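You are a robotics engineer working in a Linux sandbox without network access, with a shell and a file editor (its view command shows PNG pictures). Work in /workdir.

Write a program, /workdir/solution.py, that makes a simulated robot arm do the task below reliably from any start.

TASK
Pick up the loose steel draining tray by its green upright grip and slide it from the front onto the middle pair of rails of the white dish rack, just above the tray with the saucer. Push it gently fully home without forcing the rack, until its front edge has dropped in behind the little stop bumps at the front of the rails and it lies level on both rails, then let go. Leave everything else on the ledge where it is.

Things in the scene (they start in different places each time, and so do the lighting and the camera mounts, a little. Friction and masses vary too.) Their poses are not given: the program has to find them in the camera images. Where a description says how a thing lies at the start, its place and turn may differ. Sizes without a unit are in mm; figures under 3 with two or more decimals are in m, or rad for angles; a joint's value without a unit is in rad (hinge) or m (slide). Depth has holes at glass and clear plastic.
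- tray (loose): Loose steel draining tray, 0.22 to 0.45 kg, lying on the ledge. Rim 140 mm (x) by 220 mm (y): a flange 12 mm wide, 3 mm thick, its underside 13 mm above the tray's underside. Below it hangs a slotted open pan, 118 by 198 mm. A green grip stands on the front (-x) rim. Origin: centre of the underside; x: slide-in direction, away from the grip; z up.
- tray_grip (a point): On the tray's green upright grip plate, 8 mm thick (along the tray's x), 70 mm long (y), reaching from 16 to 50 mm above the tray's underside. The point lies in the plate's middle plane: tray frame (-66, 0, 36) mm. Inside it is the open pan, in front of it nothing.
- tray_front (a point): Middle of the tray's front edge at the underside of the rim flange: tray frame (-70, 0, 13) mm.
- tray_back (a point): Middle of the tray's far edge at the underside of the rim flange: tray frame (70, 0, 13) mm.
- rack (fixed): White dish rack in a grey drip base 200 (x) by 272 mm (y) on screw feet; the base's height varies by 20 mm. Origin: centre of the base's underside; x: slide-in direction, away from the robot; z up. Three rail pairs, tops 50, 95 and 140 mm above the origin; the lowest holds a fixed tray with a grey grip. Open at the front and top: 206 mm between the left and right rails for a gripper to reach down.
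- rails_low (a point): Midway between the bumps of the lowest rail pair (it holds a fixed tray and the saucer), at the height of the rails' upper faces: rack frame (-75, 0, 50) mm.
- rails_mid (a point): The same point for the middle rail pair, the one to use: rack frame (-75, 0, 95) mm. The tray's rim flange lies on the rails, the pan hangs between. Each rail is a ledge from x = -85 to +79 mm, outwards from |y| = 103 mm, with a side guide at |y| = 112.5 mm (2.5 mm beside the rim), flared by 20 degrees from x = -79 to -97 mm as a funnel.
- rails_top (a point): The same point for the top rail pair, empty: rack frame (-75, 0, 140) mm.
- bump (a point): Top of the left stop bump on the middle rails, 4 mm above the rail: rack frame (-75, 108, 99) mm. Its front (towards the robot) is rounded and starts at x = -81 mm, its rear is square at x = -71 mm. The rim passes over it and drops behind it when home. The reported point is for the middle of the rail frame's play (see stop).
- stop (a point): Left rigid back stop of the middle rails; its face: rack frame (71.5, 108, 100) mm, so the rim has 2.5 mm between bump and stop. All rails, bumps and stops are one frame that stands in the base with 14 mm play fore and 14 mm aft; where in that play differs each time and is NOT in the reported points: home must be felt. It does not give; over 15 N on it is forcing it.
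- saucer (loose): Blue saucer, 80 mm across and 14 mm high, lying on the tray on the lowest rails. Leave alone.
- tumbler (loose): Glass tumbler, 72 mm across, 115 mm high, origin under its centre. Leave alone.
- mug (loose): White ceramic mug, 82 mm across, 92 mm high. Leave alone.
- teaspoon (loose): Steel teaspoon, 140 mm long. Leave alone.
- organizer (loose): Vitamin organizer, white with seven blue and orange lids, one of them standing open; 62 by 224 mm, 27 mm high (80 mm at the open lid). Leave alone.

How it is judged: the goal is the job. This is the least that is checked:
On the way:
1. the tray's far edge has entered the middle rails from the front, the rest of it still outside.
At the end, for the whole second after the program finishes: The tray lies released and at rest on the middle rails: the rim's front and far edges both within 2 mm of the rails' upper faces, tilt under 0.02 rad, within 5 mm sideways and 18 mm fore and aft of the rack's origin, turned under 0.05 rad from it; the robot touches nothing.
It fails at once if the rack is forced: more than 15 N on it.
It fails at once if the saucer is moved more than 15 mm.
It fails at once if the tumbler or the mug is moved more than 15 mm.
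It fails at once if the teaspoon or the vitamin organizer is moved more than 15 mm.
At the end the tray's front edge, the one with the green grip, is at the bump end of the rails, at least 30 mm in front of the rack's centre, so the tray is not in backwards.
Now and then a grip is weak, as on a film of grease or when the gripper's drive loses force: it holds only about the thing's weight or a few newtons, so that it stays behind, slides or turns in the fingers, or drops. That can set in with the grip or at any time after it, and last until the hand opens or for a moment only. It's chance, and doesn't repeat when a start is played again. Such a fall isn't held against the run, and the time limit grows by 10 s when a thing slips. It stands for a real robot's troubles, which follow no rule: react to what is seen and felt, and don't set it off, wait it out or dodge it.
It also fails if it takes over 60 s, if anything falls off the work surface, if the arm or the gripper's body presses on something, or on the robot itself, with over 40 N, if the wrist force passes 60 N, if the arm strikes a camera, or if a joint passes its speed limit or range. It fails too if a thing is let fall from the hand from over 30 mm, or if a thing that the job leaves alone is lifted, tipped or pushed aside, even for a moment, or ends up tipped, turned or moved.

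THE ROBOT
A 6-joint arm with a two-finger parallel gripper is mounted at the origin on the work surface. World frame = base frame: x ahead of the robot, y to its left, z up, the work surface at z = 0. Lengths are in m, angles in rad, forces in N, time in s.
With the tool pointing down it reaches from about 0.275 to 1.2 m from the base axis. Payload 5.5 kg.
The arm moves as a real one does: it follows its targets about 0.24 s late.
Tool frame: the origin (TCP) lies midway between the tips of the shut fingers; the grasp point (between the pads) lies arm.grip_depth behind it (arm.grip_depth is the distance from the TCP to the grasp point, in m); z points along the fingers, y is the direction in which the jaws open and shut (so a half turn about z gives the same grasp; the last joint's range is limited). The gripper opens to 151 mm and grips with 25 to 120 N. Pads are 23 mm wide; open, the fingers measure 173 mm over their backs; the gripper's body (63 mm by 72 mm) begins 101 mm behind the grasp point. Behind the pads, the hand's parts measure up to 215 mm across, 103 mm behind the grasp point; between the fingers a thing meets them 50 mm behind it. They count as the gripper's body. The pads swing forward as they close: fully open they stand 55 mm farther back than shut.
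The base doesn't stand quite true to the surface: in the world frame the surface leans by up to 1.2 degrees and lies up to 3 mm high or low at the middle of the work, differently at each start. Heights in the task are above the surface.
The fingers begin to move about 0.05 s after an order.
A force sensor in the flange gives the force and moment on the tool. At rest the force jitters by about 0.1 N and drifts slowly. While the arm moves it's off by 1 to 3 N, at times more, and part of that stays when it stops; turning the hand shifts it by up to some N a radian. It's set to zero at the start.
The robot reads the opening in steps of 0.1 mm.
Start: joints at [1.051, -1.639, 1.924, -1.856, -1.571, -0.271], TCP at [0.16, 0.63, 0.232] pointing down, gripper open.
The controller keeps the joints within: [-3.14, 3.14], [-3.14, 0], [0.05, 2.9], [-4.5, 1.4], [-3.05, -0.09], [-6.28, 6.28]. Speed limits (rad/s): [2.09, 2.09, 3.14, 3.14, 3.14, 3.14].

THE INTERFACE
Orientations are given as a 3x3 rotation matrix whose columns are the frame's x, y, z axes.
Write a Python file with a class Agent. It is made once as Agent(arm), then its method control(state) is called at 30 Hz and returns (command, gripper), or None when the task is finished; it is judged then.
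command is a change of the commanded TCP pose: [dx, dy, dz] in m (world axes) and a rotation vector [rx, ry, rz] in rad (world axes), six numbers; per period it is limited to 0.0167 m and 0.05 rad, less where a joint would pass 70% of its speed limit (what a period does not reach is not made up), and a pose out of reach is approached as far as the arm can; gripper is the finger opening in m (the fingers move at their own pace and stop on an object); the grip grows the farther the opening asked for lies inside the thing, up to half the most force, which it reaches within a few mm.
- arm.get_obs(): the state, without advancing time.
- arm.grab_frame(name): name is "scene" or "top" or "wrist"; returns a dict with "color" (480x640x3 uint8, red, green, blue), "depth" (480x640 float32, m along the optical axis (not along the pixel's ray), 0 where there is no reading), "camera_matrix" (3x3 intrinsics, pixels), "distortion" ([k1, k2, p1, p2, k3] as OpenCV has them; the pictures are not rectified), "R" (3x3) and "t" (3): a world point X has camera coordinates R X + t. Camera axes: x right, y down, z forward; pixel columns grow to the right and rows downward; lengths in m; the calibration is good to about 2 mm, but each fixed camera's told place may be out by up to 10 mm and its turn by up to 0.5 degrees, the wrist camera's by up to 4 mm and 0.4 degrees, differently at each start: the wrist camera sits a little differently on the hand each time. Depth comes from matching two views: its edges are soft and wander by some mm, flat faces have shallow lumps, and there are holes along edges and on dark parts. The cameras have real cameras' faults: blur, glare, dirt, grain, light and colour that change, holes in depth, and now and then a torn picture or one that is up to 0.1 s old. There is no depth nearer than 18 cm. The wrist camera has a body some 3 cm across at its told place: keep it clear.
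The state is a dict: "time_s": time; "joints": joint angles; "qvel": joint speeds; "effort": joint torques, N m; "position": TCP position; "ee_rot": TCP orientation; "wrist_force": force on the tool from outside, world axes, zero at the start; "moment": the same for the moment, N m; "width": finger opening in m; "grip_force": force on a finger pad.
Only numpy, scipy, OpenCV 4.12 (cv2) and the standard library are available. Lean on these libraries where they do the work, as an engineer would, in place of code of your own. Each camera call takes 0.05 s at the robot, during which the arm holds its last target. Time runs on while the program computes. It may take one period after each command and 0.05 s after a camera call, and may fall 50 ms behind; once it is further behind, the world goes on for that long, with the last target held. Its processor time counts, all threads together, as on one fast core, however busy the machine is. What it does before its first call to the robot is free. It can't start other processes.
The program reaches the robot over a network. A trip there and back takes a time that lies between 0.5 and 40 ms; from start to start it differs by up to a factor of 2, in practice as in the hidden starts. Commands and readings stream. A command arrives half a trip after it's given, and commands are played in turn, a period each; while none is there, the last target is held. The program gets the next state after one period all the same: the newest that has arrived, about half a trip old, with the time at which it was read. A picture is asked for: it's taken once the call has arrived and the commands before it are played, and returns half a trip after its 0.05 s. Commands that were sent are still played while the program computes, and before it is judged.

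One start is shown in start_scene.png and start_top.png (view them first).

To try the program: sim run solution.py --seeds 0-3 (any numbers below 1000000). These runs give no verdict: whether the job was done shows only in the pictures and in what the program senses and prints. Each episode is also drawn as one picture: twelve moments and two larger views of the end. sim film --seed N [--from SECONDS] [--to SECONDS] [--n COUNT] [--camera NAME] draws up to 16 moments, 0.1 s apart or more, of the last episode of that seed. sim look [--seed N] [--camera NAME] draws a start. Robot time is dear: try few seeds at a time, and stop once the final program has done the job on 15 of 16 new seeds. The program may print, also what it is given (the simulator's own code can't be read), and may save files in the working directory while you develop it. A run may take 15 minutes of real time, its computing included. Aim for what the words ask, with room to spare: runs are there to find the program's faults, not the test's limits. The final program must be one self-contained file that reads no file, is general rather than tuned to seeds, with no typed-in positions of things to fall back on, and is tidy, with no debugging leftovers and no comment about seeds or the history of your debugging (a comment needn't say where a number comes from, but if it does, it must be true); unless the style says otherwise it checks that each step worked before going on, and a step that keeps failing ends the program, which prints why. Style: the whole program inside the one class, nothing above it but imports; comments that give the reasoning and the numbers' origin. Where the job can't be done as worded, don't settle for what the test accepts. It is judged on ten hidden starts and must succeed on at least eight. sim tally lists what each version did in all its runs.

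View /workdir/start_scene.png

View /workdir/start_top.png

```bash
cd /workdir; ls -la; sim --help; sim run --help; sim look --help; sim film --help; nproc; python3 -c "import cv2,scipy;print(cv2.__version__,scipy.__version__)"; python3 -c "import matplotlib"
```

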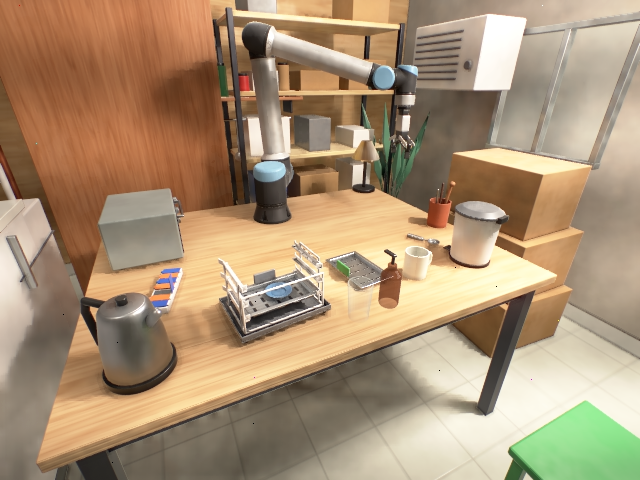

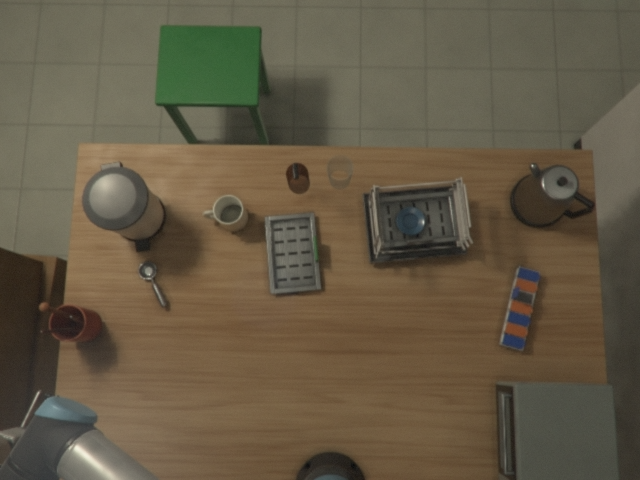

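```text
total 728
drwxr-xr-x  3 agent agent   4096 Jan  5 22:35 .
drwxr-xr-x 23 root  root    4096 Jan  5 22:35 ..
drwxr-xr-x  2 agent agent   4096 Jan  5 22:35 pics
-rw-r--r--  1 agent agent 378328 Jan  1  1970 start_scene.png
-rw-r--r--  1 agent agent 352139 Jan  1  1970 start_top.png
usage: sim [-h] {run,look,film,tally} ...

positional arguments:
  {run,look,film,tally}

options:
  -h, --help            show this help message and exit
usage: sim run [-h] [--seeds SEEDS] [--film] program

positional arguments:
  program

options:
  -h, --help     show this help message and exit
  --seeds SEEDS
  --film
usage: sim look [-h] [--seed SEED] [--camera CAMERA]

options:
  -h, --help       show this help message and exit
  --seed SEED
  --camera CAMERA
usage: sim film [-h] [--seed SEED] [--from START] [--to STOP] [--n N]
                [--camera CAMERA]

options:
  -h, --help       show this help message and exit
  --seed SEED
  --from START
  --to STOP
  --n N
  --camera CAMERA
4
4.12.0 1.16.1
Traceback (most recent call last):
  File "<string>", line 1, in <module>
    import matplotlib
ModuleNotFoundError: No module named 'matplotlib'
```

```bash
cd /workdir; for s in 1 2 3 4 5 6 7 8 9 10 11 12; do sim look --seed $s --camera top; done; sim look --seed 1 --camera wrist; ls pics; sim tally
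```

```text
picture: /workdir/pics/look_1.png
picture: /workdir/pics/look_2.png
picture: /workdir/pics/look_3.png
picture: /workdir/pics/look_4.png
picture: /workdir/pics/look_5.png
picture: /workdir/pics/look_6.png
picture: /workdir/pics/look_7.png
picture: /workdir/pics/look_8.png
picture: /workdir/pics/look_9.png
picture: /workdir/pics/look_10.png
picture: /workdir/pics/look_11.png
picture: /workdir/pics/look_12.png
picture: /workdir/pics/look_13.png
look_1.png
look_10.png
look_11.png
look_12.png
look_13.png
look_2.png
look_3.png
look_4.png
look_5.png
look_6.png
look_7.png
look_8.png
look_9.png
no runs yet
```

```bash
cd /workdir; mkdir -p dev; python3 -c "
import cv2,numpy as np
I=[cv2.imread(f'pics/look_{i}.png') for i in range(1,13)]
print(I[0].shape)
cv2.imwrite('dev/m.png',np.vstack([np.hstack(I[i*3:i*3+3]) for i in range(4)]))"
```

View /workdir/dev/m.png

View /workdir/pics/look_13.png

```text
(480, 640, 3)
```

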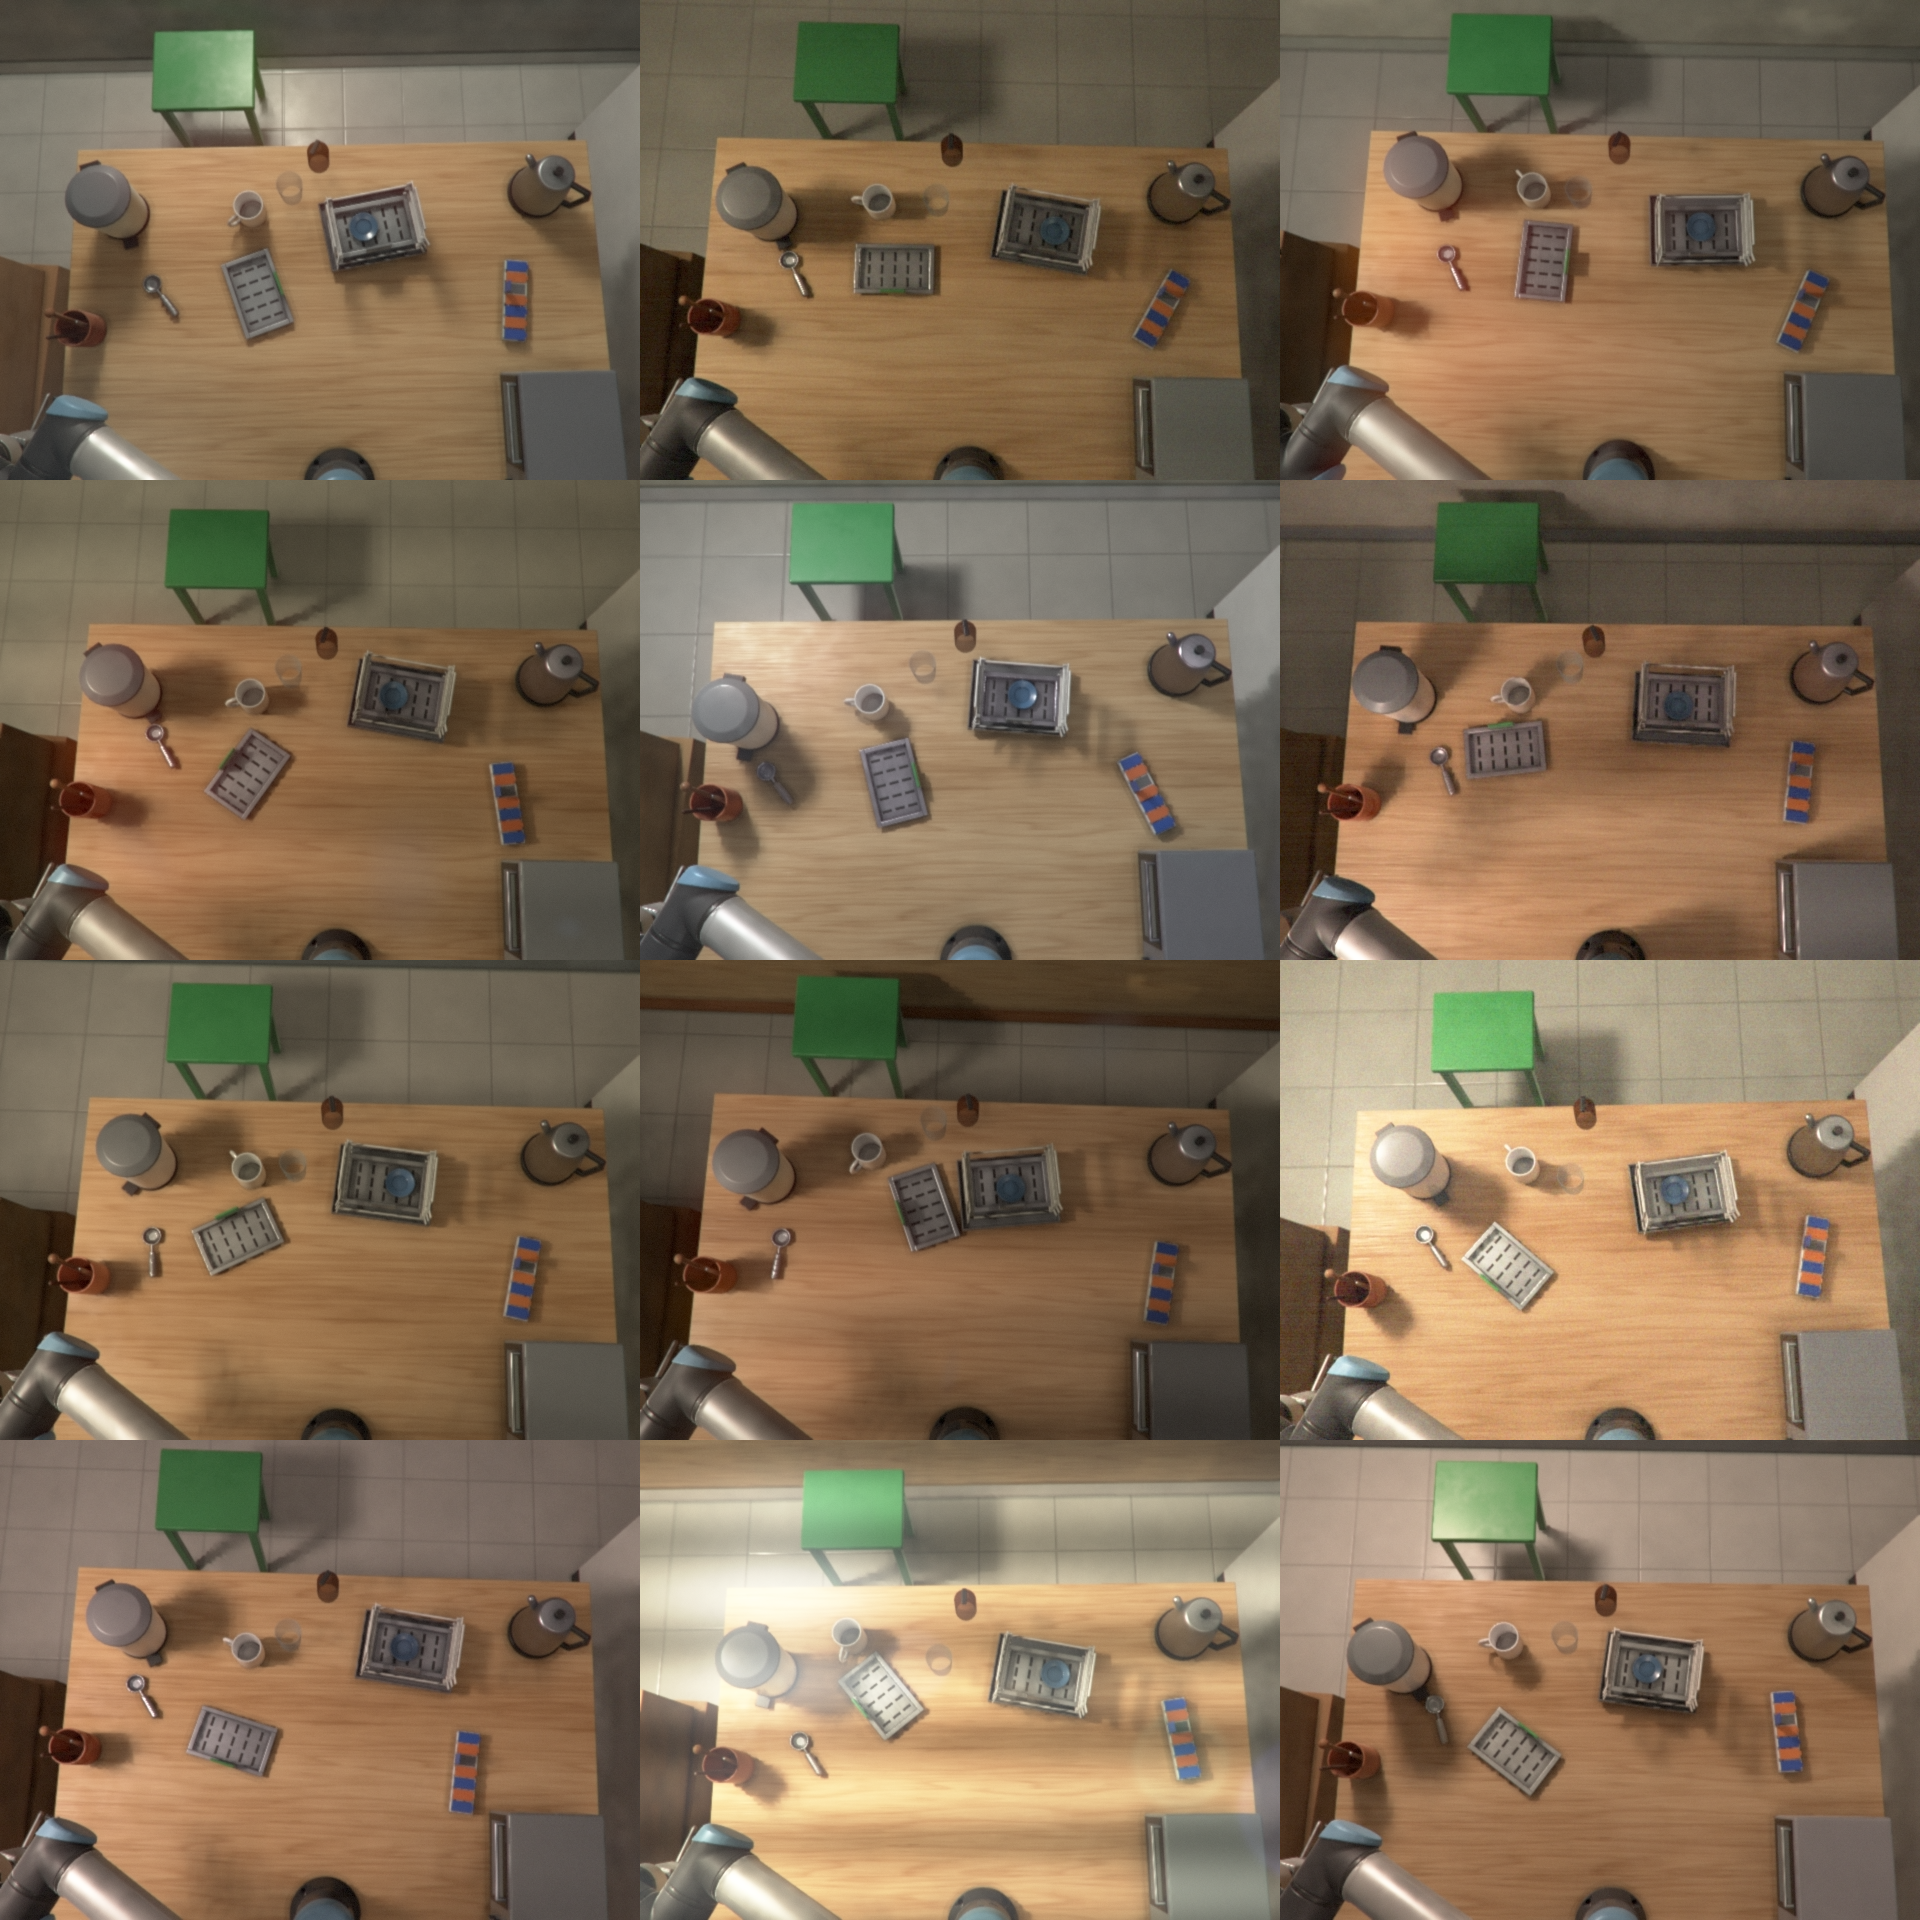

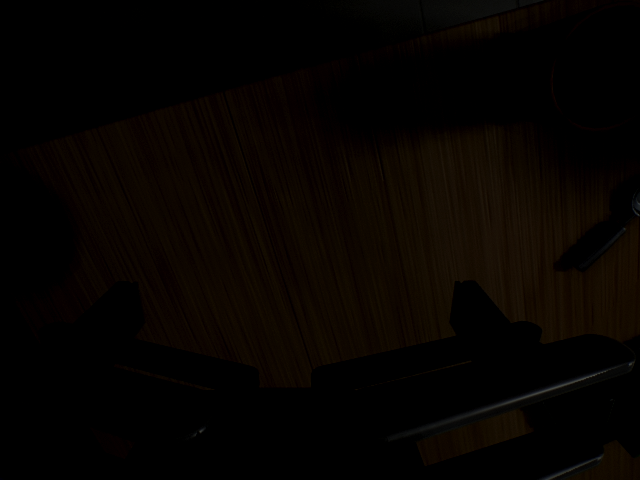

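```bash
cd /workdir; cat > dev/p0.py <<'E'
import numpy as np, pickle, time
class Agent:
    def __init__(s,arm):
        s.arm=arm; s.g=s.run()
    def control(s,st):
        s.st=st
        return next(s.g,None)
    def run(s):
        np.set_printoptions(precision=4,suppress=True)
        print(s.arm.grip_depth); print(s.st)
        D={}
        for n in ['top','scene','wrist']:
            f=s.arm.grab_frame(n); D[n]=f
            print(n,{k:v for k,v in f.items() if k not in('color','depth')}, -f['R'].T@f['t'])
        R=np.array(s.st['ee_rot']);p=np.array(s.st['position'])
        print('cam in tool',R.T@(-f['R'].T@f['t']-p),R.T@f['R'].T)
        pickle.dump(D,open('/workdir/dev/p0.pkl','wb'))
        for i in range(45):
            yield np.zeros(6),0.0
            print(s.st['time_s'],s.st['width'],s.st['grip_force'],s.st['position'],s.st['wrist_force'])
        D['w2']=s.arm.grab_frame('wrist')
        pickle.dump(D,open('/workdir/dev/p0.pkl','wb'))
E
sim run dev/p0.py --seeds 1; ls dev
```

```text
seed 1: ran (3.1 s)
  peaks (forces smoothed over 0.04 s; joint_speed as a share of its limit): {'wrist_N': 0.24, 'joint_speed': 0.0}
  printed:
    0.018
    {'time_s': 0.0, 'joints': array([ 1.051 , -1.6387,  1.9242, -1.8563, -1.5708, -0.271 ]), 'qvel': array([-0.0004,  0.0006, -0.0029,  0.0004,  0.0022,  0.0022]), 'effort': array([ -0.8902, -39.7445, -47.335 ,  -4.5613,  -0.0486,   0.0049]), 'position': array([0.1601, 0.63  , 0.232 ]), 'ee_rot': array([[ 0.2462,  0.9692,  0.    ],
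           [ 0.9692, -0.2462,  0.    ],
           [ 0.    , -0.    , -1.    ]]), 'wrist_force': array([0., 0., 0.]), 'moment': array([0.0078, 0.0052, 0.0029]), 'grip_force': 0.0, 'width': 0.1508}
    top {'camera_matrix': array([[605.0667,   0.    , 336.3   ],
           [  0.    , 605.0667, 253.7667],
           [  0.    ,   0.    ,   1.    ]]), 'distortion': array([-0.0024,  0.    ,  0.    ,  0.    ,  0.    ]), 'R': array([[-0.0198, -0.9998, -0.0068],
           [-0.9856,  0.0207, -0.168 ],
           [ 0.1682,  0.0034, -0.9858]]), 't': array([0.0245, 0.6038, 1.6075])} [0.3253 0.0066 1.6863]
    scene {'camera_matrix': array([[328.8,   0. , 319.5],
           [  0. , 328.8, 239.5],
           [  0. ,   0. ,   1. ]]), 'distortion': array([-0.0076,  0.0103,  0.    ,  0.    ,  0.    ]), 'R': array([[ 0.4633,  0.8862,  0.0017],
           [ 0.3817, -0.1977, -0.9029],
           [-0.7998,  0.419 , -0.4299]]), 't': array([-0.2835, -0.1261,  1.617 ])} [ 1.4728 -0.4512  0.5817]
    wrist {'camera_matrix': array([[393.47,   0.  , 317.61],
           [  0.  , 392.87, 236.28],
           [  0.  ,   0.  ,   1.  ]]), 'distortion': array([-0.0539,  0.0594, -0.0003,  0.0005, -0.0197]), 'R': array([[ 0.969 , -0.2471, -0.0009],
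           [-0.2316, -0.9094,  0.3454],
           [-0.0862, -0.3345, -0.9384]]), 't': array([-0.0073,  0.5412,  0.6845])} [0.1914 0.7193 0.4554]
    cam in tool [ 0.0943  0.0084 -0.2234] [[-0.0009 -0.9384 -0.3454]
     [ 1.     -0.0005 -0.0012]
     [ 0.0009 -0.3454  0.9384]]
    0.2417 0.1508 0.0 [0.1601 0.63   0.232 ] [-0.005   0.1107  0.1383]
    0.275 0.1508 0.0 [0.1601 0.63   0.232 ] [-0.1697 -0.1453 -0.3754]
    0.3083 0.14877 0.0 [0.1601 0.63   0.232 ] [0.0669 0.2197 0.0175]
    0.3417 0.145435 0.0 [0.16  0.63  0.232] [ 0.2759 -0.2132  0.3261]
    0.375 0.14181 0.0 [0.16  0.63  0.232] [-0.1215 -0.0322 -0.164 ]
    0.4083 0.137605 0.0 [0.1601 0.63   0.232 ] [0.0319 0.0296 0.1392]
    0.4417 0.13311 0.0 [0.1601 0.63   0.232 ] [-0.0535 -0.1751 -0.0871]
    0.475 0.12818 0.0 [0.1601 0.63   0.232 ] [ 0.0179 -0.0047 -0.0932]
    0.5083 0.12296 0.0 [0.16  0.63  0.232] [0.1748 0.3783 0.2664]
    0.5417 0.117305 0.0 [0.1601 0.63   0.232 ] [ 0.1811  0.3225 -0.0525]
    0.575 0.111215 0.0 [0.1601 0.63   0.232 ] [ 0.0982 -0.082   0.2661]
    0.6083 0.10498 0.0 [0.1601 0.63   0.232 ] [ 0.0311  0.1243 -0.4239]
    0.6417 0.09831 0.0 [0.16  0.63  0.232] [0.0271 0.1768 0.1547]
    0.675 0.09135 0.0 [0.1601 0.63   0.232 ] [-0.2375  0.0819 -0.0881]
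    0.7083 0.08468 0.0 [0.1601 0.63   0.232 ] [-0.0208  0.1064 -0.5047]
    0.7417 0.07917 0.0 [0.1601 0.63   0.232 ] [ 0.0646 -0.1521  0.0321]
    0.775 0.073805 0.0 [0.1601 0.63   0.232 ] [-0.0385  0.0997 -0.4861]
    0.8083 0.06844 0.0 [0.16  0.63  0.232] [ 0.0717  0.0962 -0.0784]
    0.8417 0.06322 0.0 [0.16  0.63  0.232] [0.238  0.0524 0.0502]
    0.875 0.057855000000000004 0.0 [0.1601 0.63   0.232 ] [-0.2208 -0.0563 -0.1632]
    0.9083 0.05249 0.0 [0.1601 0.63   0.232 ] [ 0.122   0.196  -0.3627]
    0.9417 0.047125 0.0 [0.1601 0.63   0.232 ] [ 0.0452  0.3167 -0.129 ]
    0.975 0.041905 0.0 [0.1601 0.63   0.232 ] [-0.0336 -0.0532 -0.3919]
    1.0083 0.03654 0.0 [0.1601 0.63   0.232 ] [-0.0862  0.0019 -0.1088]
    1.0417 0.031175 0.0 [0.1601 0.63   0.232 ] [-0.119  -0.1974 -0.2109]
    1.075 0.02581 0.0 [0.1601 0.63   0.232 ] [ 0.1237  0.2871 -0.0186]
    1.1083 0.020445 0.0 [0.16  0.63  0.232] [-0.2721  0.3107  0.0828]
    1.1417 0.015225 0.0 [0.1601 0.63   0.232 ] [-0.2519 -0.0346 -0.3152]
    1.175 0.00986 0.0 [0.1601 0.63   0.232 ] [-0.1431  0.4114 -0.0309]
    1.2083 0.004495 0.0 [0.1601 0.63   0.232 ] [ 0.1266  0.0316 -0.3231]
    1.2417 0.00058 0.0 [0.1601 0.63   0.232 ] [0.0937 0.018  0.0751]
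    1.275 0.0 0.0 [0.1601 0.63   0.232 ] [-0.0418  0.0152  0.1312]
    1.3083 0.0 0.0 [0.1601 0.63   0.232 ] [0.1915 0.1123 0.2524]
    1.3417 0.0 0.0 [0.1601 0.63   0.232 ] [0.0054 0.0147 0.25  ]
    1.375 0.0 0.0 [0.1601 0.63   0.232 ] [-0.1427  0.2364  0.0686]
    1.4083 0.0 0.0 [0.1601 0.63   0.232 ] [-0.0219  0.1216 -0.0274]
    1.4417 -0.0 0.0 [0.1601 0.63   0.232 ] [-0.1027  0.0561  0.1651]
    1.475 0.0 0.0 [0.1601 0.63   0.232 ] [0.2505 0.1962 0.1961]
    1.5083 -0.0 0.0 [0.1601 0.63   0.232 ] [-0.0325  0.136   0.3565]
    1.5417 0.0 0.0 [0.1601 0.63   0.232 ] [0.172  0.2079 0.1065]
    1.575 -0.0 0.0 [0.1601 0.63   0.232 ] [ 0.1683  0.0678 -0.0858]
    1.6083 -0.0 0.0 [0.1601 0.63   0.232 ] [-0.101  -0.0846 -0.1079]
    1.6417 -0.0 0.0 [0.1601 0.63   0.232 ] [0.1676 0.2576 0.0101]
    1.675 -0.0 0.0 [0.1601 0.63   0.2321] [-0.2255  0.063  -0.1904]
    1.7083 -0.0 0.0 [0.1601 0.63   0.232 ] [ 0.0506  0.0733 -0.0819]
seed 1 drawn, picture: /workdir/pics/film_1_1.png
1 run
m.png
p0.pkl
p0.py
```

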